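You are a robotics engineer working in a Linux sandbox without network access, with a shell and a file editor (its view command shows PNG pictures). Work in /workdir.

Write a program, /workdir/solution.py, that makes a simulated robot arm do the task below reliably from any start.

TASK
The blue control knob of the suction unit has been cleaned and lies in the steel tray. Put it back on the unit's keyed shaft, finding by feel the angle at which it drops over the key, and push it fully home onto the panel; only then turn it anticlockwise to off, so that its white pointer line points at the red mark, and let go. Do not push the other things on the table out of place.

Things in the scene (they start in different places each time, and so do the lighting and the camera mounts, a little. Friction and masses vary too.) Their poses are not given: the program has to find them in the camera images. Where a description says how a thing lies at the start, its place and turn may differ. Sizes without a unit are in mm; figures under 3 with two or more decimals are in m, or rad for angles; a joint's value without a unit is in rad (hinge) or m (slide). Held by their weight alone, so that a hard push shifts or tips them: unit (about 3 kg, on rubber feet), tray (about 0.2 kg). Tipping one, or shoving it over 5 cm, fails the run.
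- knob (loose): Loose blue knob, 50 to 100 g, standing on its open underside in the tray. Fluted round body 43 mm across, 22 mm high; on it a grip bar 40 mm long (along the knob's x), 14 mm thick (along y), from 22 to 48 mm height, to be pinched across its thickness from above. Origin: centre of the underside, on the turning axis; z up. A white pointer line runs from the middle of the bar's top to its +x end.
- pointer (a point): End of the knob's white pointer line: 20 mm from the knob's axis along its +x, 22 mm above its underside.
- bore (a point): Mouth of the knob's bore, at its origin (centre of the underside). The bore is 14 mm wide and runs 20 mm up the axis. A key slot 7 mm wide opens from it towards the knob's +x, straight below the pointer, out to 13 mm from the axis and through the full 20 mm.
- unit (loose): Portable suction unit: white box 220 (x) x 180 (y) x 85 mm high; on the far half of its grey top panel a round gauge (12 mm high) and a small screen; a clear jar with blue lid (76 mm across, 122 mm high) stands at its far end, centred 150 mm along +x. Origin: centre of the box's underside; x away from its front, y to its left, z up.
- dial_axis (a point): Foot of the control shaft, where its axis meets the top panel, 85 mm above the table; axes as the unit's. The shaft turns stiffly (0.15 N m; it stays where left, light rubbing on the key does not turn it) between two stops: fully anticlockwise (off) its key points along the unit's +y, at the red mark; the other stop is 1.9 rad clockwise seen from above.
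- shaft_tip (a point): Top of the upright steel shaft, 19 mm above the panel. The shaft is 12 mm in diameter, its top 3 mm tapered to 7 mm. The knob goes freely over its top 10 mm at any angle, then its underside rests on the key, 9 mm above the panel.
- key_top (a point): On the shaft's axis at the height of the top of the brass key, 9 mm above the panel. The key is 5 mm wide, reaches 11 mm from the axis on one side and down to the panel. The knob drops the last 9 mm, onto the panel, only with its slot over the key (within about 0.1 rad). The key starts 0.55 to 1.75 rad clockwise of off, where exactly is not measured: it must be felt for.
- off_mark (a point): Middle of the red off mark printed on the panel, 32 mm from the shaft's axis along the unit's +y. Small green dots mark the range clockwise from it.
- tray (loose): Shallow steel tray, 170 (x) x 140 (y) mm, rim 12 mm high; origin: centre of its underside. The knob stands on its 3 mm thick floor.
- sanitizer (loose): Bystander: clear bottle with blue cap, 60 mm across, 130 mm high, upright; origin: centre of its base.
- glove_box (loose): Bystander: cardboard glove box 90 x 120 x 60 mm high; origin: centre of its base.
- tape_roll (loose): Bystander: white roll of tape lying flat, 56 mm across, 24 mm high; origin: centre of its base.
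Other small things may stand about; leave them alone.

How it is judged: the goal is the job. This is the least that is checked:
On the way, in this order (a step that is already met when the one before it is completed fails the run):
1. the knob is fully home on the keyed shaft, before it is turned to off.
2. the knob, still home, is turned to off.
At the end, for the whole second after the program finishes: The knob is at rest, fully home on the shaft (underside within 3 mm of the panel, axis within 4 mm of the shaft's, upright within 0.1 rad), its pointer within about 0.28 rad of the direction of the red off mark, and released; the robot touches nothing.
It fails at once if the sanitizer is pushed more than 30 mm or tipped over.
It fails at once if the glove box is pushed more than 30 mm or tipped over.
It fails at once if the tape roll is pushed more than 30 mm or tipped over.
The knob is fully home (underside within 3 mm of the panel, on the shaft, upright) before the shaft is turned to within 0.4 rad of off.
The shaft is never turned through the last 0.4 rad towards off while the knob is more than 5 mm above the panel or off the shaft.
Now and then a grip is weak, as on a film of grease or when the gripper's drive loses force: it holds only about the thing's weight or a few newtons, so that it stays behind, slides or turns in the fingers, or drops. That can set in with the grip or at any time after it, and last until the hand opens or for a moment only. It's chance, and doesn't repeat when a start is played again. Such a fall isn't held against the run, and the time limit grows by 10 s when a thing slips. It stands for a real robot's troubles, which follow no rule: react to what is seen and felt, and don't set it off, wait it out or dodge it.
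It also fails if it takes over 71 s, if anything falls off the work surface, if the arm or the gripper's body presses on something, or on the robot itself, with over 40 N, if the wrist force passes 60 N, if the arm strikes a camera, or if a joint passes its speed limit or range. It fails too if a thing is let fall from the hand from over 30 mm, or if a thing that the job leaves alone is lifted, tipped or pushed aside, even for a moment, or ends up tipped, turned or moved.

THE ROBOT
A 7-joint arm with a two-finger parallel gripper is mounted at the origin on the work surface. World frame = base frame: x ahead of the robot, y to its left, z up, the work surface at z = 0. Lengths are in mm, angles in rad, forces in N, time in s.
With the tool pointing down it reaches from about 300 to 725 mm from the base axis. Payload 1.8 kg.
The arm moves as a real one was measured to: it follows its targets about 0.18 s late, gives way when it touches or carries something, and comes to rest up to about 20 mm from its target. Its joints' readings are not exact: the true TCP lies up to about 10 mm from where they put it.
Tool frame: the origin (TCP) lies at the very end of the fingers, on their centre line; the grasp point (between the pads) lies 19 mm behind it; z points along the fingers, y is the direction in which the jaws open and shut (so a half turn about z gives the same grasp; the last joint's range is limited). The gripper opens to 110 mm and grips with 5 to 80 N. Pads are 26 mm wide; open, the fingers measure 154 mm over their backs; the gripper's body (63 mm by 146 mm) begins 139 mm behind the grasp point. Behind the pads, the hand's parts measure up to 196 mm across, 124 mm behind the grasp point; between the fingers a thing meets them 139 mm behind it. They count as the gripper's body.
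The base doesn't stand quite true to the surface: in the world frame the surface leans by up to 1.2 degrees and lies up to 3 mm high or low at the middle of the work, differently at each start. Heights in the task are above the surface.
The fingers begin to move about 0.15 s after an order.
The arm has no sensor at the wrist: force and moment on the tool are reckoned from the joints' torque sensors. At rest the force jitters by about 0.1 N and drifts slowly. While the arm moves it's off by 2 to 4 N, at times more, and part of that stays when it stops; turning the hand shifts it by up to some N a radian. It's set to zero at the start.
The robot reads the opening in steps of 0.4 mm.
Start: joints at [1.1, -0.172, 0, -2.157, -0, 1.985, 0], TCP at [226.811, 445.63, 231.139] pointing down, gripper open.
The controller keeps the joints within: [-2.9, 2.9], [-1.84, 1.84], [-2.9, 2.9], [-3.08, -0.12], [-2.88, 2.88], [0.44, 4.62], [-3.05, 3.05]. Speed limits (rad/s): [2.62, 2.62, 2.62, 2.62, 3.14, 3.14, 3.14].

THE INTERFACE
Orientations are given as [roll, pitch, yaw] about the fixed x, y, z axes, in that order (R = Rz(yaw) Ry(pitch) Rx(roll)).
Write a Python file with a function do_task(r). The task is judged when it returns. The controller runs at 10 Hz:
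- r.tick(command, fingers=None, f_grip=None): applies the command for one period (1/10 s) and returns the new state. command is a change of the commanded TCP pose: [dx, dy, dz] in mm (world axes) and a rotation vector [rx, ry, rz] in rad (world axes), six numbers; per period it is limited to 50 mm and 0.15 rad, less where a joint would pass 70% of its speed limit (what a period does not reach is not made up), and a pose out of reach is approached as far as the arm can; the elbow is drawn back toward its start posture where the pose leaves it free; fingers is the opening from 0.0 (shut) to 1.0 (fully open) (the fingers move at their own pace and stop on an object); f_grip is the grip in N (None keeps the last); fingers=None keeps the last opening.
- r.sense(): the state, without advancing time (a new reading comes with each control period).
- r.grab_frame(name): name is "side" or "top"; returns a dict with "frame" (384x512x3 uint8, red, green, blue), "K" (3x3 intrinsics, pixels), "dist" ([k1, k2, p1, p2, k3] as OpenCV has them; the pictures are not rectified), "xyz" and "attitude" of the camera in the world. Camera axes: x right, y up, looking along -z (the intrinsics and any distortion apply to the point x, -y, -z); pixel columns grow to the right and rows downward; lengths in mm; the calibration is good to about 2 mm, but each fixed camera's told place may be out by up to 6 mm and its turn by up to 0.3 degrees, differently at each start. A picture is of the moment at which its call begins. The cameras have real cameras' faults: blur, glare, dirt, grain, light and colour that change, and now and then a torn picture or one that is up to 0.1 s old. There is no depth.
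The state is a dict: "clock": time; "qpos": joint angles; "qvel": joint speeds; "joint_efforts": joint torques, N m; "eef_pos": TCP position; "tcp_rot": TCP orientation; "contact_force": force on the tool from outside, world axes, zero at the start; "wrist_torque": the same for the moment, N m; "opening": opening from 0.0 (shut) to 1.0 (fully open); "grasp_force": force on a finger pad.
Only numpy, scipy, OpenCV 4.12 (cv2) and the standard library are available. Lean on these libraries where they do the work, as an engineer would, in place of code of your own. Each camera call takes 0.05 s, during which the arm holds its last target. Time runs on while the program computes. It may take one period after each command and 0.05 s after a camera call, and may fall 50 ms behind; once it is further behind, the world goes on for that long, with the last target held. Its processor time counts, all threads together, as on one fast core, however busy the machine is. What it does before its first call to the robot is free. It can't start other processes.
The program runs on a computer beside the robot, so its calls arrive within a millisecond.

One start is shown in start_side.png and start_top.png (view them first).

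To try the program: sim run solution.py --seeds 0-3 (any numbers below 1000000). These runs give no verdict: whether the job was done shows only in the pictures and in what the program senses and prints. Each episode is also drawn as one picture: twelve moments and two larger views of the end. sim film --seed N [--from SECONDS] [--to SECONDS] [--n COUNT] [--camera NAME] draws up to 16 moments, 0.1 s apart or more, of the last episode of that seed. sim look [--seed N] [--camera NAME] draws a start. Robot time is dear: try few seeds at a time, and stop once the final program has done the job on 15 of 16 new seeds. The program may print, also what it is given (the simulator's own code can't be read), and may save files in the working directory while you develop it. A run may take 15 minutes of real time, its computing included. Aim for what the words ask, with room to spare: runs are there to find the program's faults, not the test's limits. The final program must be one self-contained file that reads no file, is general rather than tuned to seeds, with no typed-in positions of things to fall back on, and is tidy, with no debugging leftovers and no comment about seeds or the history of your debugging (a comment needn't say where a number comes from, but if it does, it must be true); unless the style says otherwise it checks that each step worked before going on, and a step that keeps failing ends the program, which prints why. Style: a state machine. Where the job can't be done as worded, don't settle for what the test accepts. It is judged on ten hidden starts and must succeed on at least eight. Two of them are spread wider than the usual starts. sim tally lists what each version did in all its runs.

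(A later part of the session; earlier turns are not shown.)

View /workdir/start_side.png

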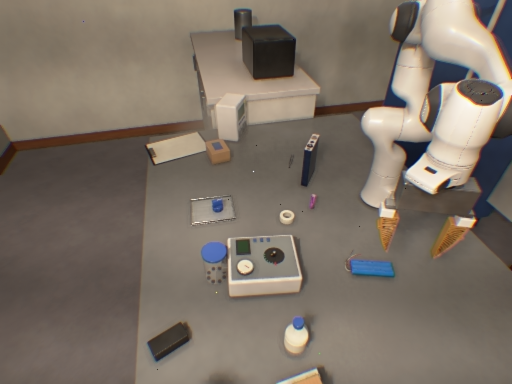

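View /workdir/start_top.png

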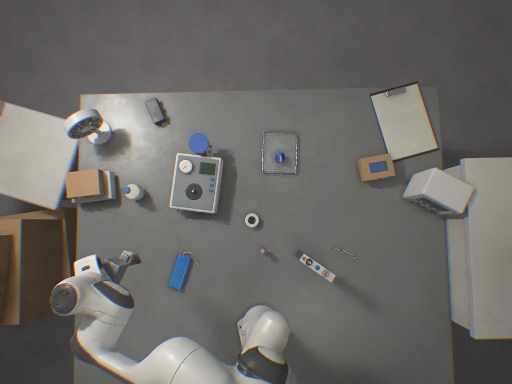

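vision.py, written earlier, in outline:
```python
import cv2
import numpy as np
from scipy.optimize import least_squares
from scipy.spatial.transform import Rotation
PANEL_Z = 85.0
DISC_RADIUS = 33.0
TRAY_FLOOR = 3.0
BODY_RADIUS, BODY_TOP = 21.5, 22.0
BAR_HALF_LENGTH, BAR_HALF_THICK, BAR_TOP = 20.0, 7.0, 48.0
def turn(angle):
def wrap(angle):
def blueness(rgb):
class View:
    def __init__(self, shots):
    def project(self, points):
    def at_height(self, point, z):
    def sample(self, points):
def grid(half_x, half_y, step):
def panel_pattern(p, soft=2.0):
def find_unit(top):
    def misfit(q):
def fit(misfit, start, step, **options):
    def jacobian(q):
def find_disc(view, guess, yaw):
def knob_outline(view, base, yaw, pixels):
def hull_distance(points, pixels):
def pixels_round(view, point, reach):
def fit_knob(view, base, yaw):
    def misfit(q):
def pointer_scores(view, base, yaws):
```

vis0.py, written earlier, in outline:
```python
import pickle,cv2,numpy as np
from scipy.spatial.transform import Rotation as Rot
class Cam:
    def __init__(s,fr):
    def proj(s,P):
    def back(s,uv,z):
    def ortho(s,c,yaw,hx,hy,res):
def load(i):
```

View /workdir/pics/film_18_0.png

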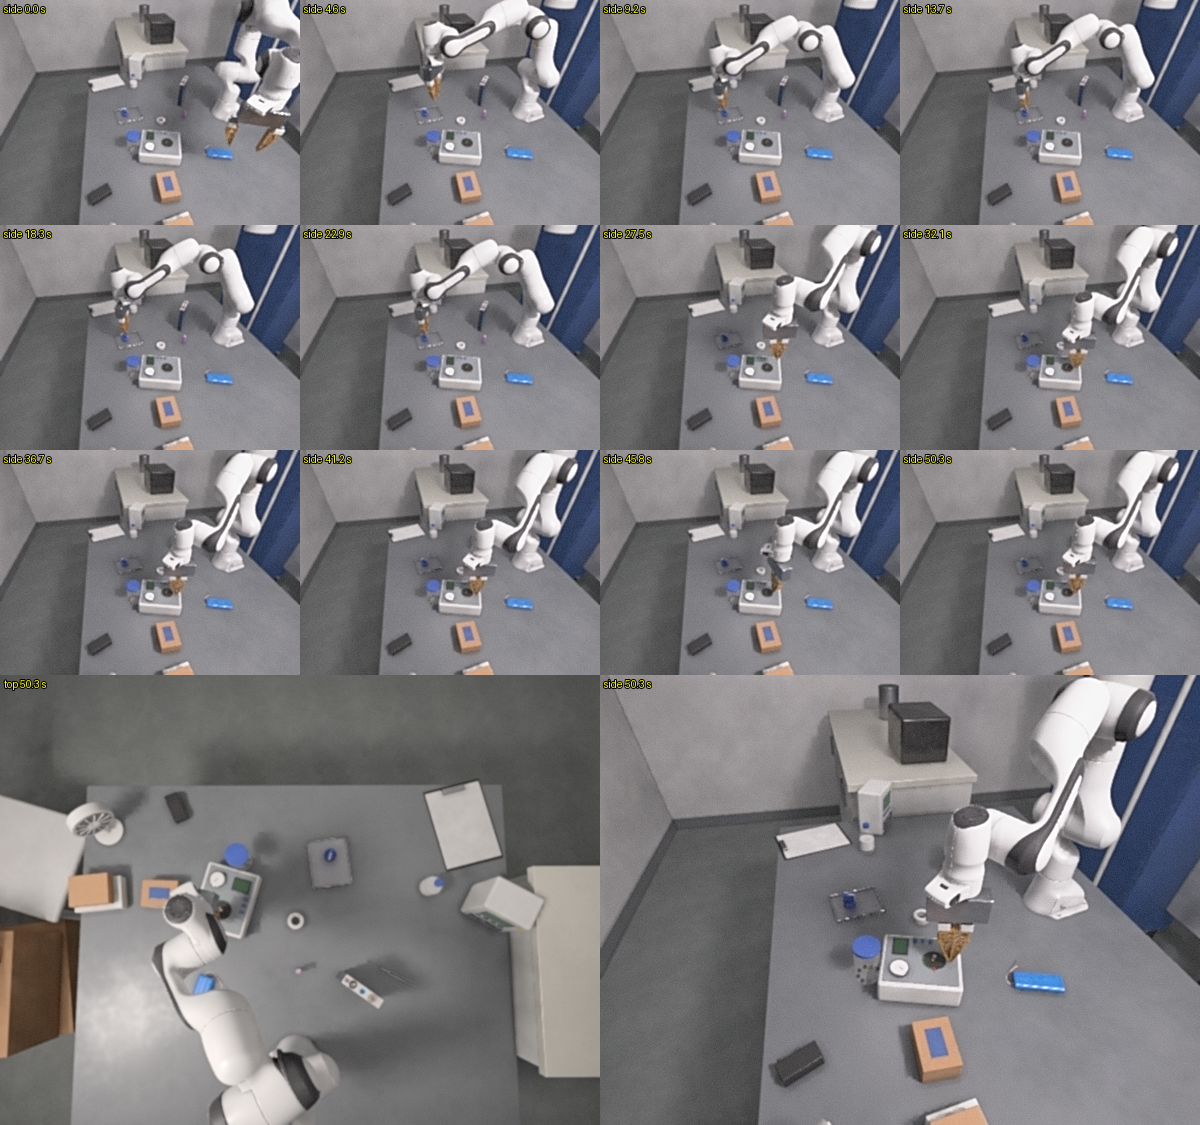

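```bash
cd /workdir; cat > kin.py <<'E'
import numpy as np
from scipy.spatial.transform import Rotation
DH=[(0,333,0),(0,0,-np.pi/2),(0,316,np.pi/2),(82.5,0,np.pi/2),(-82.5,384,-np.pi/2),(0,0,np.pi/2),(88,0,np.pi/2)]
def fk(q,tool=0):
    T=np.eye(4); O=[];Z=[]
    for (a,d,al),t in zip(DH,q):
        ca,sa,c,s=np.cos(al),np.sin(al),np.cos(t),np.sin(t)
        T=T@np.array([[c,-s,0,a],[s*ca,c*ca,-sa,-d*sa],[s*sa,c*sa,ca,d*ca],[0,0,0,1]]); O.append(T[:3,3]);Z.append(T[:3,2])
    p=T[:3,3]+T[:3,2]*tool
    J=np.array([np.r_[np.cross(z,p-o),z] for o,z in zip(O,Z)]).T
    return p,T[:3,:3],J
E
cat > id.py <<'E'
from kin import *
import pickle
np.set_printoptions(precision=1,suppress=True,linewidth=200)
L,P,k=pickle.load(open('data/e1_692.pkl','rb'))
for s in L[::100]:
    p,R,J=fk(s['qpos']); print(R.T@(s['eef_pos']-p), (R.T@Rotation.from_euler('xyz',s['tcp_rot']).as_matrix()).ravel()*100)
tool=(R.T@(s['eef_pos']-p))[2]
for f in ['692','500']:
  L,P,k=pickle.load(open(f'data/e1_{f}.pkl','rb'))
  q0=np.array([1.1,-0.172,0,-2.157,0,1.985,0]); qc=q0.copy()
  for i,s in enumerate(L):
    Rd=Rotation.from_euler('xyz',[np.pi,0.0018,1.1]); Rd=Rotation.from_euler('z',s['cyaw'])*Rotation.from_euler('x',np.pi)
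    for it in range(8):
        p,R,J=fk(qc,tool); e=np.r_[s['cmd']+[-.03,-.07,1.12]-p,(Rd*Rotation.from_matrix(R).inv()).as_rotvec()]
        Ji=np.linalg.pinv(J); qc=qc+Ji@e+.3*(np.eye(7)-Ji@J)@(q0-qc)
    if i%5==0 and f=='692' or i%9==0: print(f"{s['clock']:.1f} {s['tag']:6s}",(qc-s['qpos'])*1000,(s['qpos']-L[i-1]['qpos'])*1000,s['qpos'][[2,4]]*1000)
E
python3 id.py; cat > pv.py <<'E'
from vision import *
from vis0 import save
import pickle,sys
ims=[]
for f in sys.argv[1:]:
    L,P,k=pickle.load(open(f,'rb'))
    for tag,n,sh,s in P[2:]:
        v=View(sh); u,w=v.project(s['eef_pos']); U,W=int(round(u)),int(round(w))
        im=cv2.resize(cv2.getRectSubPix(v.image,(61,61),(U,W-8)),None,fx=8,fy=8,interpolation=cv2.INTER_CUBIC)
        cv2.drawMarker(im,(int((u-U+30.5)*8),int((w-W+38.5)*8)),(0,255,0),0,10); cv2.putText(im,f"{tag} {s['clock']:.1f}",(3,20),0,.6,(255,255,0))
        ims.append(im)
save('z.png',ims,4)
E
python3 pv.py data/e1_*.pkl
```

View /workdir/z.png

```text
[ -0.   -0.  348.3] [100.   0.  -0.  -0. 100.  -0.   0.   0. 100.]
[  0.    0.  348.3] [100.  -0.   0.   0. 100.   0.  -0.  -0. 100.]
[  0.    0.  348.3] [100.  -0.   0.   0. 100.   0.  -0.  -0. 100.]
[  0.   -0.  348.3] [100.   0.   0.  -0. 100.  -0.  -0.   0. 100.]
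[  0.   -0.  348.3] [100.   0.   0.  -0. 100.  -0.  -0.   0. 100.]
1.0 go     [-0.6 -4.  -1.3 -2.  -0.2 -0.2 -4.2] [ 596.6 -210.8   -7.    97.3    0.6 -319.5  760.1] [0. 0.]
1.5 go     [-14.4 -42.  -27.7 -40.4 -10.1   5.4 -87.3] [ -4.4  -0.   -8.8  -3.1  -0.    0.  -28. ] [-16.3   0. ]
1.9 go     [  -7.6  -64.1  -50.5  -58.3  -26.4   11.8 -123.2] [-10.7 -11.9 -16.3 -12.6  -4.4  -0.  -54.7] [-72.3  -8.3]
2.0 go     [  -4.2  -62.8  -58.3  -57.4  -30.1   13.3 -130.9] [-12.  -13.2 -17.9 -13.6  -5.4   0.  -60.1] [-90.1 -13.7]
2.5 go     [  27.2  -44.4 -105.3  -34.9  -49.6   19.9 -156.8] [-18.9  -7.5 -24.4  -7.6  -8.4   0.  -83.9] [-200.5  -51.3]
2.8 go     [  54.2  -24.1 -135.3  -11.1  -55.1   24.9 -165.7] [-22.1  -0.1 -26.1  -0.1  -7.    0.2 -94.5] [-277.4  -74.5]
3.0 go     [  70.1    5.  -150.9   18.7  -50.1   22.6 -172.9] [-23.4  -0.  -26.2   0.   -4.7   4.5 -99.4] [-329.9  -85.3]
3.5 go     [  31.6   95.7 -112.7   97.2   24.7    9.2 -210. ] [ -26.4   27.1  -19.9   25.5    0.3    2.  -104.2] [-446.3  -88.4]
3.7 go     [ -37.5  115.   -43.7  114.2   54.2    2.6 -217.3] [ -30.1   36.1  -14.2   33.6   15.2    0.  -106.5] [-477.7  -65.7]
4.0 go     [-147.2  120.8   75.8  136.9   51.3  -20.7 -192.2] [ -37.4   43.4   -2.5   41.7   22.7   -0.  -100.1] [-497.6   -2.3]
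4.5 go     [-251.8   94.4  224.7  159.   -19.8  -61.7  -99.1] [-43.4  42.3  14.6  51.   15.5 -13.1 -71.6] [-470.6   97.6]
4.6 go     [-255.7   88.5  238.1  158.   -34.9  -61.5  -81.4] [-42.9  40.5  17.1  51.5  12.7 -14.7 -64.4] [-453.5  110.3]
5.0 go     [-235.3   62.3  255.4  135.3  -79.3  -54.5  -20.7] [-34.6  31.2  19.1  45.5   2.6 -14.6 -37.8] [-377.8  135. ]
5.5 go     [-158.8   11.1  203.8   42.2  -92.7  -16.8   29.5] [-16.9  10.7  15.4  17.6   0.   -5.1  -6.4] [-289.9  135.6]
6.0 go     [-164.8   18.4  212.2  -67.7 -122.4  117.    49.8] [ -8.6  19.9  13.5 -28.   -1.6  47.7  -0. ] [-224.5  129.9]
6.4 rest   [-152.4  -31.2  190.6  -21.7 -125.7   31.3   57.5] [-6.4  7.9  8.3 -3.5 -3.9  9.8  0. ] [-181.   119.6]
6.5 rest   [-146.7  -31.3  183.7  -21.6 -121.8   29.7   57.5] [-5.7  0.1  6.9 -0.1 -4.   1.5  0. ] [-174.1  115.6]
7.0 rest   [-120.7  -29.3  152.3  -21.6 -102.7   26.9   57.5] [-4.9 -0.3  6.   0.  -3.6  0.2  0. ] [-142.8   96.5]
7.3 servo  [-106.9  -26.2  135.3  -11.3  -92.4   18.2   57. ] [-4.3 -0.3  5.2  0.  -3.1  0.1  0. ] [-126.4   86.6]
7.5 servo  [-98.3 -19.4 124.6   8.6 -85.7   1.9  56.2] [-4.  -1.6  4.7  0.8 -3.   0.  -0. ] [-116.7   80.6]
8.0 servo  [-77.1 -23.2  99.5  -9.2 -70.4  -4.1  54.3] [-3.1 -0.2  3.7  0.8 -2.3 -0.   0. ] [-95.9  68.1]
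8.2 servo  [-68.9 -31.5  89.4 -25.9 -63.7   4.3  51.8] [-2.7 -0.   3.4 -0.  -2.3 -0.   1.1] [-88.9  63.4]
8.5 servo  [-57.8 -43.5  75.4 -49.3 -54.5  15.9  46.7] [-2.2 -0.1  2.9 -0.3 -2.  -0.   1.2] [-79.7  57.2]
9.0 servo  [-45.6 -39.7  59.5 -43.3 -43.9  22.3  40.9] [-1.7 -2.5  2.3 -3.3 -1.5  0.   0.8] [-67.1  48.6]
9.1 servo  [-44.8 -36.   58.3 -38.  -43.2  20.8  40.5] [-1.7 -1.4  2.3 -1.4 -1.4 -0.   0.8] [-64.8  47.2]
9.8 ramp0  [-41.6 -26.4  54.6 -23.  -41.1  15.   39.9] [-1.1 -0.   1.5  0.  -1.   0.   0.7] [-56.7  42.4]
10.3 ramp0  [-41.   -9.8  53.8   4.3 -41.1   4.3  40. ] [-1.   0.   1.6  0.  -0.9 -0.   0.7] [-48.1  37.4]
10.8 ramp0  [-41.4   7.2  54.3  27.7 -41.9  -6.8  40.5] [-0.8 -0.   1.3  1.8 -0.7 -0.   0.7] [-41.1  33.3]
11.2 ramp0  [-34.7  -6.4  44.6   2.7 -35.5   2.1  36. ] [-1.   0.   0.8 -0.  -0.6  0.   0.1] [-37.2  30.7]
11.3 ramp0  [-32.7  -9.8  42.3  -2.8 -33.9   4.3  35.2] [-1.  -0.   0.8 -0.  -0.5  0.   0. ] [-36.4  30.2]
11.8 ramp0  [-23.6 -26.4  31.1 -30.2 -26.6  15.   31. ] [-0.8 -0.   0.6 -0.  -0.4 -0.   0. ] [-32.9  27.8]
12.1 ramp0  [-18.3 -36.1  24.6 -43.6 -22.5  21.3  28.6] [-0.7 -0.   0.5 -1.5 -0.4 -0.  -0. ] [-31.3  26.6]
12.3 ramp0  [-14.8 -42.6  20.4 -50.9 -19.8  25.4  26.9] [-0.6 -0.1  0.5 -1.7 -0.3  0.   0. ] [-30.4  26. ]
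12.8 ramp0  [ -6.2 -46.2   9.8 -57.8 -13.3  35.5  22.8] [-0.5 -3.5  0.4 -4.8 -0.3 -0.  -0. ] [-28.2  24.4]
13.0 ramp0  [ -2.7 -45.7   5.6 -58.4 -10.8  39.2  21.1] [-0.5 -3.3  0.4 -4.9 -0.3  0.3 -0. ] [-27.5  23.8]
13.3 ramp0  [  0.1 -39.4   2.7 -48.1  -8.9  35.8  20.2] [-0.5 -3.1  0.3 -5.2 -0.2  2.  -0. ] [-26.5  23.1]
13.8 ramp0  [ -5.3 -21.3   9.3 -19.  -13.   25.2  24.3] [ 0.  -0.   0.4  0.  -0.2  0.   0.1] [-24.4  22.2]
13.9 ramp0  [ -6.5 -18.1  10.6 -13.8 -13.8  23.2  24.9] [-0.   0.   0.4 -0.  -0.2 -0.   0.2] [-24.1  22. ]
14.3 ramp0  [-11.   -5.2  15.9   7.3 -17.1  15.   26.9] [ 0.  -0.   0.3  0.  -0.2 -0.   0.3] [-22.8  21.3]
14.8 ramp1  [ -7.8  -3.7  15.2   6.7 -17.2  14.   29.4] [ 0.  -0.   1.   0.  -0.3 -0.   1.1] [-20.4  20.4]
15.3 ramp1  [ -0.7  -6.4   8.2   2.2 -15.5  15.8  29.2] [-0.  -0.   1.3  0.  -0.3 -0.   1.4] [-13.4  18.7]
15.7 ramp1  [  4.9  -8.5   3.1  -1.3 -14.4  17.1  29.4] [ 0.  -0.   1.3  0.  -0.3  0.   1.4] [-8.3 17.6]
15.8 ramp1  [  3.5  -8.    1.8  -0.4 -14.1  16.8  26.6] [ 0.   0.   1.3  0.  -0.3  0.   1.3] [-7.  17.4]
16.3 ramp1  [ -3.3  -5.3   1.1   3.9 -13.1  15.1  19. ] [-0.2  0.   0.   0.  -0.2  0.  -0. ] [-6.4 16.4]
16.6 ramp1  [ -3.9  -3.7   1.1   6.7 -12.7  14.   14.8] [-1.5 -0.   0.   0.  -0.1  0.  -0. ] [-6.4 15.9]
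16.8 ramp1  [ -3.9  -2.5   1.2   8.5 -12.5  13.3  12. ] [-1.4 -0.  -0.  -0.  -0.1 -0.  -0. ] [-6.4 15.7]
17.3 ramp1  [ -4.7   0.4   1.3  12.7 -11.9  11.4   5. ] [-1.3  0.   0.   0.3 -0.1 -0.   0. ] [-6.4 15. ]
17.5 ramp1  [ -4.9   1.6   1.4  14.  -11.6  10.6   2.2] [-1.3  0.  -0.   0.3 -0.2 -0.   0. ] [-6.4 14.7]
17.8 ramp1  [ -5.3   3.4   1.5  16.2 -11.2   9.5  -2. ] [-1.3  0.   0.   0.3 -0.2 -0.   0. ] [-6.4 14.2]
18.3 ramp1  [ -0.8   4.    1.6  15.8 -10.5   9.1  -3.3] [-0.8 -0.  -0.   0.2 -0.1  0.   0. ] [-6.4 13.5]
18.4 ramp1  [  0.6   3.4   1.5  14.8 -10.4   9.5  -1.9] [-0. -0.  0.  0. -0. -0. -0.] [-6.4 13.5]
18.8 ramp1  [  6.3   1.    0.6  10.8 -10.3  11.    3.6] [ 0.   0.   0.6 -0.  -0.   0.  -0. ] [-5.6 13.5]
19.3 ramp1  [  8.9  -2.   -1.8   6.  -10.3  12.9  10.6] [ 1.2 -0.   0.2  0.  -0.  -0.   0. ] [-3.3 13.5]
19.8 ramp2  [10.1 -6.3 -6.6  9.4 -7.6  5.   9.1] [-0.  -0.   0.   0.1  0.   0.   0. ] [-3.  13.5]
20.2 ramp2  [ 13.6 -10.5 -11.    8.2  -5.   -3.1   7.6] [-0.   0.  -0.   1.5  0.  -0.   0. ] [-3.  13.5]
20.3 ramp2  [ 14.5 -11.6 -12.    7.7  -4.4  -5.1   7.3] [ 0.  -0.   0.   1.5 -0.   0.  -0. ] [-3.  13.5]
20.8 ramp2  [ 15.4 -12.6 -13.2   2.2  -3.7  -7.1   6.9] [ 0.   0.  -0.   0.7 -0.   0.  -0. ] [-3.  13.5]
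21.1 ramp2  [ 12.8  -9.5 -10.   -0.7  -5.6  -1.    8. ] [-0. -0.  0. -0.  0.  0.  0.] [-3.  13.5]
21.3 ramp2  [11.  -7.4 -7.8 -2.6 -6.9  3.   8.7] [-0. -0.  0. -0.  0.  0. -0.] [-3.  13.5]
21.8 ramp2  [  6.6  -3.8  -2.2  -7.1 -10.2  12.9  10.6] [ 0.   1.1 -0.   0.  -0.   0.  -0. ] [-3.  13.5]
22.0 ramp2  [  4.8  -4.6  -0.   -8.8 -11.6  16.9  11.4] [-0.   1.5 -0.  -0.   0.  -0.   0. ] [-3.  13.5]
22.3 ramp2  [  2.   -5.4   3.4 -11.4 -13.7  22.8  12.6] [ 0.   1.3 -0.  -0.   0.   0.  -0. ] [-3.  13.5]
22.8 ramp2  [ -2.6  -6.1   9.1 -15.4 -17.4  32.5  14.6] [-0.   1.3  0.  -0.   0.   0.   0. ] [-3.  13.5]
22.9 ramp2  [ -3.6  -6.2  10.3 -16.2 -18.1  34.5  15.1] [ 0.   1.3 -0.   0.  -0.  -0.  -0. ] [-3.  13.5]
23.3 ramp2  [ -1.8 -12.3   8.1 -14.6 -16.7  28.8  14.2] [-0.   0.1  0.  -0.  -0.   0.  -0. ] [-3.  13.5]
23.8 ramp2  [  2.8 -18.    2.4 -10.5 -13.1  19.   12.2] [ 0.  0. -0.  0. -0. -0. -0.] [-3.  13.5]
24.3 up     [ 12.8 -27.8 -10.   -0.3  -5.6  -3.7   8. ] [-0.  -1.4  0.   0.  -0.  -0.   0. ] [-3.  13.5]
24.7 up     [  68.7  -49.5  -82.9   65.3   29.4 -112.2  -11. ] [  0.  -20.   -0.   28.1  -0.  -47.3  -0. ] [-3.  13.5]
24.8 up     [ 71.8 -29.6 -87.3  48.   31.1 -77.9 -11.8] [ -0.  -23.    0.   31.3   0.  -51.5   0. ] [-3.  13.5]
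25.3 up     [ 164.4  -81.2 -157.6 -116.2   53.1   33.3   84.7] [  9.2  -2.3   0.  -11.   -0.   -0.   36.2] [-3.  13.5]
25.6 up     [ 264.6 -123.6 -244.8 -179.4   64.9   73.5  129.9] [ 20.7 -29.3   0.  -43.4  -0.   11.1  72.2] [-3.  13.5]
25.8 up     [ 339.8 -124.2 -307.3 -183.3   61.4   76.5  158.2] [ 25.1 -37.8   0.9 -54.9  -0.   16.4  89.9] [-2.  13.5]
26.3 up     [ 512.3 -105.2 -447.6 -139.    12.2   62.5  224.2] [ 26.6 -34.4  11.7 -48.5   0.   13.4 117. ] [36.2 13.5]
26.5 up     [ 550.1  -92.5 -478.6 -114.   -10.2   54.7  238.2] [ 25.6 -29.4  14.8 -40.1  -0.   10.7 118.8] [64.5 13.5]
26.8 up     [ 566.7  -69.4 -496.4  -77.9  -30.5   43.8  231. ] [ 23.3 -19.6  16.1 -26.   -0.    7.1 110.7] [112.6  13.5]
27.3 up     [ 533.8  -39.3 -494.4  -39.1  -35.9   31.5  142. ] [16.8 -5.2  7.6 -7.2  0.   2.7 67.1] [172.7  13.5]
27.4 up     [ 523.3  -36.4 -493.5  -35.3  -35.7   30.   114.7] [14.8 -3.4  4.7 -4.9 -0.   2.  53.8] [177.4  13.5]
27.8 up     [ 475.5   26.2 -472.7  -66.5  -13.8  109.7   30.8] [  0.7   0.6  -0.2 -18.8   0.   26.7   3.9] [178.6  13.5]
28.3 up     [ 431.3   -4.5 -431.4    4.3    0.9   13.2   13.2] [ 5.  10.7 -5.8 -0.4 -0.1  9.1 -0. ] [153.8  13.3]
28.8 up     [ 419.7  -29.2 -418.8    9.4   -8.   -39.6   16.9] [ 4.  -1.8 -4.5  6.1  0.   0.  -0. ] [129.1  13.3]
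29.4 touch  [ 406.8  -17.  -405.5   -3.8   -9.9  -21.9   18.3] [ 3.  -0.  -3.   0.  -0.  -0.1 -0. ] [113.4  13.3]
29.5 touch  [ 402.8  -15.5 -401.4   -4.9   -9.3  -19.4   17.9] [ 3.3  0.  -3.5  0.   0.   0.  -0. ] [109.9  13.3]
30.0 touch  [ 383.6   -8.1 -382.3   -7.9   -6.6   -6.9   15.9] [ 2.9 -0.  -3.  -1.3  0.   0.   0. ] [94.  13.3]
30.3 touch  [ 373.3   -3.6 -372.1   -6.9   -4.9    0.6   14.7] [ 2.6  0.  -2.6 -1.4  0.  -0.   0. ] [85.8 13.3]
30.5 touch  [ 366.9   -1.2 -365.7   -6.7   -3.8    5.6   13.9] [ 2.4  0.5 -2.5 -1.  -0.   0.  -0. ] [80.8 13.3]
31.0 touch  [ 352.3   -0.4 -351.2   -9.7   -1.    18.1   11.9] [ 2.   1.5 -2.1 -0.3  0.  -0.  -0. ] [69.7 13.3]
31.2 touch  [ 347.    -0.1 -345.9  -11.1    0.2   23.1   11.1] [ 1.9  1.4 -1.9 -0.3 -0.   0.   0. ] [65.9 13.3]
31.5 touch  [ 339.4    0.3 -338.3  -13.     1.9   30.5    9.8] [ 1.7  1.4 -1.7 -0.3  0.   0.  -0. ] [60.5 13.3]
32.0 touch  [ 327.9    0.5 -326.9  -13.6    4.8   32.3    7.7] [ 1.4  1.6 -1.4 -0.9  0.   2.5 -0. ] [53.  13.3]
32.1 touch  [ 325.7    0.6 -324.7  -13.6    5.4   32.3    7.3] [ 1.4  1.6 -1.4 -0.9  0.   2.5  0. ] [51.6 13.3]
32.5 touch  [ 317.4    0.9 -316.5  -13.6    7.8   32.3    5.6] [ 1.2  1.6 -1.2 -0.9 -0.   2.5 -0. ] [46.7 13.3]
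33.0 touch  [ 307.9    1.2 -307.   -13.5   10.7   32.3    3.5] [ 1.   1.6 -1.  -0.8  0.   2.5 -0. ] [41.4 13.3]
33.5 touch  [ 299.2    6.9 -298.3  -16.    13.7   39.9    1.4] [ 0.8 -0.  -0.8 -0.2 -0.   0.3 -0. ] [37.2 13.3]
33.9 touch  [ 292.6   13.8 -291.7  -18.3   16.1   48.3   -0.3] [ 0.7 -0.  -0.7 -0.2 -0.   0.3 -0. ] [34.3 13.3]
34.0 touch  [ 291.    15.6 -290.1  -18.8   16.7   50.5   -0.7] [ 0.7 -0.  -0.7 -0.2  0.   0.3  0. ] [33.6 13.3]
34.5 touch  [ 283.2   24.5 -282.4  -21.6   19.7   61.3   -2.8] [ 0.6  0.  -0.5 -0.2  0.   0.3 -0. ] [30.7 13.3]
34.8 touch  [ 278.8   29.9 -277.9  -23.2   21.5   67.8   -4.1] [ 0.5  0.  -0.5 -0.2 -0.   0.3 -0. ] [29.2 13.3]
35.0 touch  [ 275.8   33.5 -274.9  -24.2   22.7   72.2   -4.9] [ 0.5  0.  -0.4 -0.2  0.   0.3 -0. ] [28.3 13.3]
35.5 touch  [ 273.7   33.5 -272.8  -24.1   22.7   71.9   -4.9] [ 0.4  0.  -0.4  0.   0.  -0.   0. ] [26.3 13.3]
35.8 slide  [ 273.2   34.8 -270.8  -22.4   22.9   71.4   -3.4] [ 0.2  0.  -0.1 -0.   0.   0.  -0. ] [25.5 13.3]
36.1 slide  [ 272.8   38.6 -265.8  -17.2   23.6   70.     1.1] [ 0.5  0.  -0.4  0.   0.   0.   0. ] [24.5 13.3]
36.6 slide  [ 271.3   45.1 -257.8   -8.4   27.8   67.5    6.5] [ 0.8  0.  -0.2  0.  -1.3  0.1  1.3] [23.1 10.2]
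36.7 slide  [ 270.9   46.4 -256.3   -6.7   29.3   67.     6.5] [ 0.8 -0.  -0.2 -0.  -1.4  0.   1.5] [23.   8.9]
37.1 slide  [ 268.8   51.6 -250.2    0.5   35.3   65.     6.4] [ 0.8  0.  -0.2 -0.  -1.3  0.   1.5] [22.   3.7]
37.6 slide  [ 264.9   50.3 -249.6   -1.3   39.4   65.3    0. ] [ 0.4 -0.  -0.5 -0.   0.   0.  -0. ] [20.3 -0.6]
38.1 slide  [ 262.1   43.8 -254.4  -10.2   38.4   67.7   -7.4] [ 0.2  0.  -0.3  0.   0.   0.  -0. ] [18.6 -0.6]
38.5 slide  [ 260.5   38.6 -259.   -17.2   37.5   69.6  -13.4] [ 0.   0.  -0.1 -0.  -0.  -0.  -0. ] [17.8 -0.6]
38.6 slide  [ 260.1   37.3 -260.2  -18.9   37.3   70.   -14.9] [ 0.  -0.  -0.1  0.   0.   0.   0. ] [17.8 -0.6]
39.1 untouch [ 262.5   29.4 -265.7  -20.3   35.1   63.6  -16.7] [-0. -0. -0. -0.  0. -0. -0.] [17.5 -0.6]
39.4 untouch [ 265.4   24.1 -268.7  -18.2   33.3   56.2  -15.4] [ 0.  -0.1 -0.  -0.  -0.  -0.   0. ] [17.5 -0.6]
39.6 untouch [ 267.3   20.7 -270.6  -16.8   32.1   51.3  -14.6] [-0.  -0.1 -0.   0.   0.  -0.  -0. ] [17.5 -0.6]
40.1 untouch [ 271.9   12.3 -275.3  -13.    29.2   39.   -12.5] [-0.  -0.1 -0.  -0.  -0.  -0.  -0. ] [17.5 -0.6]
40.3 untouch [ 273.7    8.9 -277.1  -11.4   28.    34.   -11.7] [ 0.  -0.1 -0.   0.  -0.   0.  -0. ] [17.5 -0.6]
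40.6 untouch [ 276.3    4.  -279.8   -9.    26.2   26.6  -10.4] [-0.  -0.1 -0.   0.  -0.   0.   0. ] [17.4 -0.6]
41.1 untouch [ 280.6   -4.  -284.    -4.9   23.2   14.3   -8.3] [-0.  -0.1 -0.   0.   0.   0.   0. ] [17.3 -0.6]
41.2 untouch [ 281.5   -5.6 -284.8   -4.    22.7   11.8   -7.9] [ 0.  -0.1 -0.1 -0.   0.  -0.  -0. ] [17.3 -0.6]
41.6 yaw    [ 297.8  -32.7 -298.9   11.9   10.6  -40.4    0.7] [ 0.  -4.6 -1.2  3.3 -0.  -0.1 -0. ] [15.4 -0.6]
42.1 yaw    [ 298.4  -14.6 -298.6    6.7   10.6  -32.1   40.7] [-0.   0.  -0.   0.  -0.  -0.2  0. ] [14.5 -0.6]
42.6 yaw    [ 301.   -14.6 -300.2    6.7   10.7  -32.    89.5] [ 0.   0.  -0.   0.   0.  -0.  39.4] [13.5 -0.6]
43.0 yaw    [ 302.5  -14.6 -301.6    6.7   10.8  -32.    90. ] [ 0.3 -0.  -0.4  0.   0.  -0.  40. ] [12.7 -0.6]
43.1 yaw    [ 302.7  -14.6 -301.7    6.7   10.8  -32.    90. ] [ 0.4 -0.  -0.4 -0.   0.   0.  40. ] [12.3 -0.6]
43.6 yaw    [ 303.8  -14.6 -302.8    6.7   10.9  -32.    89.9] [ 0.3 -0.  -0.3 -0.  -0.  -0.  40. ] [10.7 -0.6]
43.9 yaw    [ 304.5  -14.6 -303.6    6.7   11.   -32.    89.8] [ 0.3 -0.  -0.3  0.  -0.   0.  40. ] [ 9.9 -0.6]
44.1 yaw    [ 305.1  -14.6 -304.2    6.7   11.   -32.    89.8] [ 0.3  0.  -0.3  0.  -0.   0.  40. ] [ 9.3 -0.6]
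44.6 yaw    [ 306.7  -14.5 -305.7    6.7   11.1  -32.    89.7] [ 0.2 -0.  -0.2 -0.  -0.  -0.  40. ] [ 8.2 -0.6]
44.8 yaw    [ 307.3  -14.5 -306.4    6.7   11.1  -32.    89.7] [ 0.2 -0.  -0.2 -0.   0.  -0.  40. ] [ 7.8 -0.6]
45.1 yaw    [ 307.9  -14.5 -307.     6.7   11.2  -32.    50.3] [ 0.2  0.  -0.2 -0.  -0.   0.  39.4] [ 7.3 -0.6]
45.6 yaw    [ 307.2  -14.5 -306.2    6.7   11.2  -32.   -25.6] [ 0.  -0.  -0.  -0.   0.   0.   0.4] [ 7.  -0.6]
45.7 yaw    [ 306.2  -14.5 -305.6    6.7   11.1  -32.   -64.6] [ 0.5  0.   0.   0.   0.  -0.  -1. ] [ 7.  -0.6]
46.1 yaw    [ 302.   -14.5 -303.5    6.7   11.1  -32.   -99. ] [  0.   -0.    0.    0.   -0.    0.  -38.9] [ 7.  -0.6]
46.6 yaw    [ 299.3  -14.6 -300.8    6.7   11.   -32.   -99.6] [ -0.  -0.  -0.  -0.  -0.   0. -40.] [ 7.  -0.6]
47.1 yaw    [ 296.6  -14.6 -298.1    6.7   10.9  -32.   -99.6] [ -0.  -0.   0.   0.  -0.   0. -40.] [ 7.  -0.6]
47.5 yaw    [ 294.4  -14.6 -295.9    6.7   10.8  -32.   -99.5] [  0.  -0.   0.   0.   0.   0. -40.] [ 7.  -0.6]
47.6 yaw    [ 293.9  -14.6 -295.4    6.7   10.8  -32.   -99.5] [ -0.  -0.  -0.  -0.  -0.   0. -40.] [ 7.  -0.6]
48.1 yaw    [ 291.2  -14.6 -292.7    6.7   10.7  -32.   -99.4] [  0.  -0.   0.   0.  -0.  -0. -40.] [ 7.  -0.6]
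48.4 yaw    [ 289.6  -14.6 -291.1    6.7   10.6  -32.   -99.4] [  0.   0.   0.   0.   0.   0. -40.] [ 7.  -0.6]
48.6 yaw    [ 289.1  -14.6 -290.5    6.7   10.6  -32.   -60. ] [  0.   -0.    0.   -0.    0.   -0.  -39.4] [ 7.  -0.6]
1.1 go     [ -1.5  -1.6  -3.5   0.   -0.6   0.2 -13.6] [1480.1  -34.2   22.8  317.3    0.1 -355.3 2221.2] [-0. -0.]
2.0 go     [ -57.4   79.9  -21.1   83.    -2.1    7.7 -249.5] [ -20.4   22.6  -22.9   19.6    0.     3.4 -124.1] [-143.5   -1.4]
2.9 go     [-80.1  24.   80.5  33.5   2.3  -4.  -31. ] [-11.   16.7   0.1  17.5   2.1   0.  -33.2] [-212.6   23.4]
3.8 rest   [-112.6  -22.2  115.6  -14.3  -25.8   24.7    4.2] [-5.8 11.9  6.  -1.7 -0.  10.5  0. ] [-147.6   38.4]
4.7 servo  [-73.6 -22.3  75.5  -6.7 -25.6  13.3   4.2] [-3.7 -0.   3.8  0.   0.   0.1 -0. ] [-107.9   38.4]
5.6 servo  [-39.6 -28.9  39.2 -18.8 -22.8  -1.5  -1.5] [-2.9 -0.   2.5  0.   0.  -0.   0. ] [-80.7  38.4]
6.5 servo  [-12.9 -33.5  12.1 -30.1 -15.4  12.2  -4.3] [-1.8 -1.6  1.9 -1.7 -0.7  0.  -0. ] [-61.6  33.3]
7.7 ramp0  [ -9.7 -15.3   6.5  -3.5 -12.6   3.7  -9.5] [-2.  -0.   1.1 -0.  -0.5  0.  -0. ] [-48.7  28.6]
8.6 ramp0  [  1.7 -13.   -2.1  -2.7  -9.2   2.5 -10.2] [-0.3 -0.   1.3 -0.  -0.3  0.   0. ] [-39.1  24.9]
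9.5 ramp0  [ 18.8 -33.2 -19.3 -32.7  -5.3  12.4  -3.3] [-0.  -0.   0.9 -0.1 -0.1  0.  -0. ] [-29.9  23.1]
10.4 ramp0  [ 35.5 -39.4 -35.2 -41.3  -2.7  21.8   4.1] [ 0.  -2.3  0.8 -3.1 -0.1  0.  -0. ] [-22.2  22.1]
11.3 ramp0  [ 29.5 -19.8 -33.7 -13.9  -2.6  16.6  -0.1] [-1.   0.   0.  -0.  -0.2  0.   0. ] [-19.3  21.1]
12.2 ramp1  [ 26.6  -4.1 -25.9   8.5  -3.7   9.1   0.8] [-0.  -0.   0.4  0.6  0.  -0.   0. ] [-18.9  20.1]
13.1 ramp1  [ 28.2   9.9 -24.7  21.8  -7.2   2.2  15.3] [0.  0.  1.1 0.8 0.  0.  0. ] [-9.  20.1]
14.0 ramp1  [ 30.2  -4.1 -37.1  -0.4  -3.2   9.1   0.8] [-1.4  0.   0.   0.  -0.2 -0.   0. ] [-7.5 19.6]
14.9 ramp1  [ 39.9 -17.7 -48.5 -20.7   1.7  15.6 -13.8] [-1.2 -0.  -0.  -0.1 -0.2  0.   0. ] [-7.5 18. ]
15.8 ramp1  [ 49.  -22.2 -52.4 -21.6   4.3  17.8 -18.7] [-0. -0. -0.  0. -0. -0.  0.] [-7.5 16.5]
16.7 ramp1  [ 50.2  -8.7 -46.4  -1.4   1.1  11.3  -4.1] [ 0.1 -0.   1.1  0.  -0.   0.  -0. ] [-2.  16.5]
17.6 ramp2  [ 57.1 -19.4 -56.3   1.3   3.2  -6.3  -5.5] [-0.  -0.3  0.   1.1  0.  -0.   0. ] [-0.9 16.5]
18.5 ramp2  [ 56.2 -10.7 -55.3  -1.3   3.   -4.1  -5.4] [-0.  0. -0. -0. -0.  0.  0.] [-0.9 16.5]
19.4 ramp2  [ 46.7  -2.5 -45.3  -8.4   0.5  15.7  -3.7] [-0.   1.7 -0.  -0.  -0.  -0.   0. ] [-0.9 16.5]
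20.3 ramp2  [ 36.9  -3.3 -34.8 -14.9  -2.5  34.5  -1.6] [ 0.   1.6  0.  -0.   0.   0.8  0. ] [-0.9 16.5]
21.2 ramp2  [ 44.4 -18.1 -42.8  -9.2  -0.2  14.7  -3.2] [ 0.  0. -0. -0. -0. -0.  0.] [-0.9 16.5]
22.1 up     [ 117.6  -68.8 -120.9   48.3    9.8 -115.5  -10.1] [  0.  -21.6  -0.   19.5  -0.  -40.6   0. ] [-0.9 16.5]
23.0 up     [ 190.7  -98.7 -236.8 -110.2   -0.8   20.5  -45. ] [ -9.5 -15.1  -7.5 -22.1  -0.3   0.   -7.5] [-18.5  14.9]
23.9 up     [ 468.1 -165.  -526.8 -100.3 -197.5   24.6   71.1] [-25.5 -31.7 -18.9 -35.9  -8.5   4.1 -26.7] [-146.5  -19.3]
24.8 up     [ 668.7 -264.1 -675.5    3.7 -410.1  -74.6  245.9] [-30.8  -2.2 -14.7  -1.9  -5.1   1.5 -31.6] [-313.1  -99.6]
25.7 up     [ 859.7 -273.6 -802.3    4.6 -476.4  -45.7  347.7] [-10.    4.8   4.6  -0.1   0.    6.3  -5.2] [-346.7 -105.9]
26.6 up     [ 1051.7  -382.1 -1005.8    62.1  -535.5  -169.5   388. ] [-9.2 -0.  10.1  7.3  1.6 -0.  -0.4] [-263.5  -67.8]
27.7 touch  [ 1080.9  -357.5 -1039.2    25.4  -531.   -143.6   386.1] [-6.5 -0.   6.4 -0.1  1.7  0.  -1.3] [-192.5  -58.4]
28.6 touch  [ 1153.4  -357.2 -1119.6    26.4  -555.9  -121.8   402.2] [-4.7  1.6  4.7 -0.5  1.2  0.  -0.9] [-144.  -46.]
29.5 touch  [ 1217.2  -374.3 -1191.1    22.4  -583.3  -107.3   419.9] [-3.4  1.8  3.4 -0.9  0.8  2.6 -0.6] [-108.6  -37. ]
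30.4 touch  [ 1275.4  -398.8 -1256.3    24.9  -614.7  -117.1   440. ] [-2.5  1.9  2.5 -1.   0.6  2.8 -0.4] [-83.  -31.1]
31.3 touch  [ 1328.8  -429.5 -1316.4    28.3  -650.5  -130.6   463. ] [-1.8  1.9  1.8 -0.9  0.4  2.8 -0.3] [-64.4 -27. ]
32.2 touch  [ 1377.3  -452.7 -1371.6    27.9  -689.1  -131.    487.8] [-1.3  0.   1.3 -0.2  0.2  0.4 -0.2] [-50.9 -24.7]
33.1 touch  [ 1420.8  -473.4 -1421.9    27.2  -729.4  -127.7   513.4] [-0.9  0.   0.9 -0.2  0.1  0.3 -0.1] [-41.1 -23.1]
34.1 slide  [ 1434.9  -476.8 -1436.1    25.9  -737.7  -126.3   520.7] [-0.3 -0.   0.3 -0.   0.  -0.  -0. ] [-33.9 -22.1]
35.0 slide  [ 1434.7  -453.2 -1424.5    12.3  -713.7  -110.1   523.2] [-0.4  0.   0.6 -0.  -0.   0.1  0. ] [-27.1 -22.1]
35.9 slide  [ 1434.2  -439.5 -1420.5    12.9  -703.5  -109.4   522.5] [-0.1 -0.   0.  -0.  -0.   0.  -0. ] [-24.2 -22.1]
36.8 slide  [ 1441.4  -464.3 -1439.7    27.   -729.   -127.    521.1] [-0.1 -0.  -0.   0.   0.   0.  -0. ] [-24.2 -22.1]
37.7 untouch [ 1421.8  -458.8 -1419.1    33.2  -711.9  -137.3   504.6] [-0.  -0.1  0.  -0.   0.   0.  -0. ] [-24.2 -22.1]
38.6 untouch [ 1388.7  -438.7 -1379.     36.2  -674.4  -144.8   480.9] [-0.2 -0.1  0.2 -0.   0.  -0.  -0. ] [-23. -22.]
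39.5 untouch [ 1355.5  -421.8 -1338.9    40.3  -640.3  -154.8   459.2] [-0.2 -0.1  0.2  0.   0.  -0.   0. ] [-21.2 -21.7]
40.4 yaw    [ 1271.1  -362.6 -1240.8    38.9  -567.9  -159.3   451.7] [-0.1  0.   0.1  0.   0.1 -0.2  0. ] [-19.4 -19.9]
41.3 yaw    [ 1106.   -191.1 -1091.9    20.3  -369.5   -78.4   377.4] [-2.5  0.   2.3 -0.   0.6 -0.  39.5] [ 1.3 -8. ]
42.2 yaw    [ 976.9 -124.6 -967.6   14.2 -276.   -54.6  307.9] [-1.7  0.   1.7  0.   0.4 -0.  39.7] [19.2 -3.7]
43.1 yaw    [ 908.9 -100.  -901.1   12.1 -238.3  -47.   279.7] [-1.2  0.   1.2 -0.   0.3 -0.  39.8] [32.2 -0.8]
44.0 yaw    [ 911.9  -99.8 -904.1   12.1 -238.7  -46.9  125.4] [ 0.   0.   0.   0.   0.  -0.  -1.1] [35.9 -0.1]
44.9 yaw    [ 978.  -123.7 -970.9   14.1 -278.1  -54.3  117.4] [  3.3  -0.   -3.5   0.    0.    0.  -39.9] [25.2 -0.1]
45.8 yaw    [ 1077.2  -177.2 -1066.3    18.9  -357.9   -73.1   175. ] [  2.5  -0.   -2.4   0.    0.    0.  -39.8] [-0.5 -0.1]
46.7 yaw    [ 1262.6  -348.5 -1232.8    37.3  -572.1  -151.6   331.2] [  1.8   0.   -1.8   0.    0.    0.  -39.9] [-18.9  -0.1]
```

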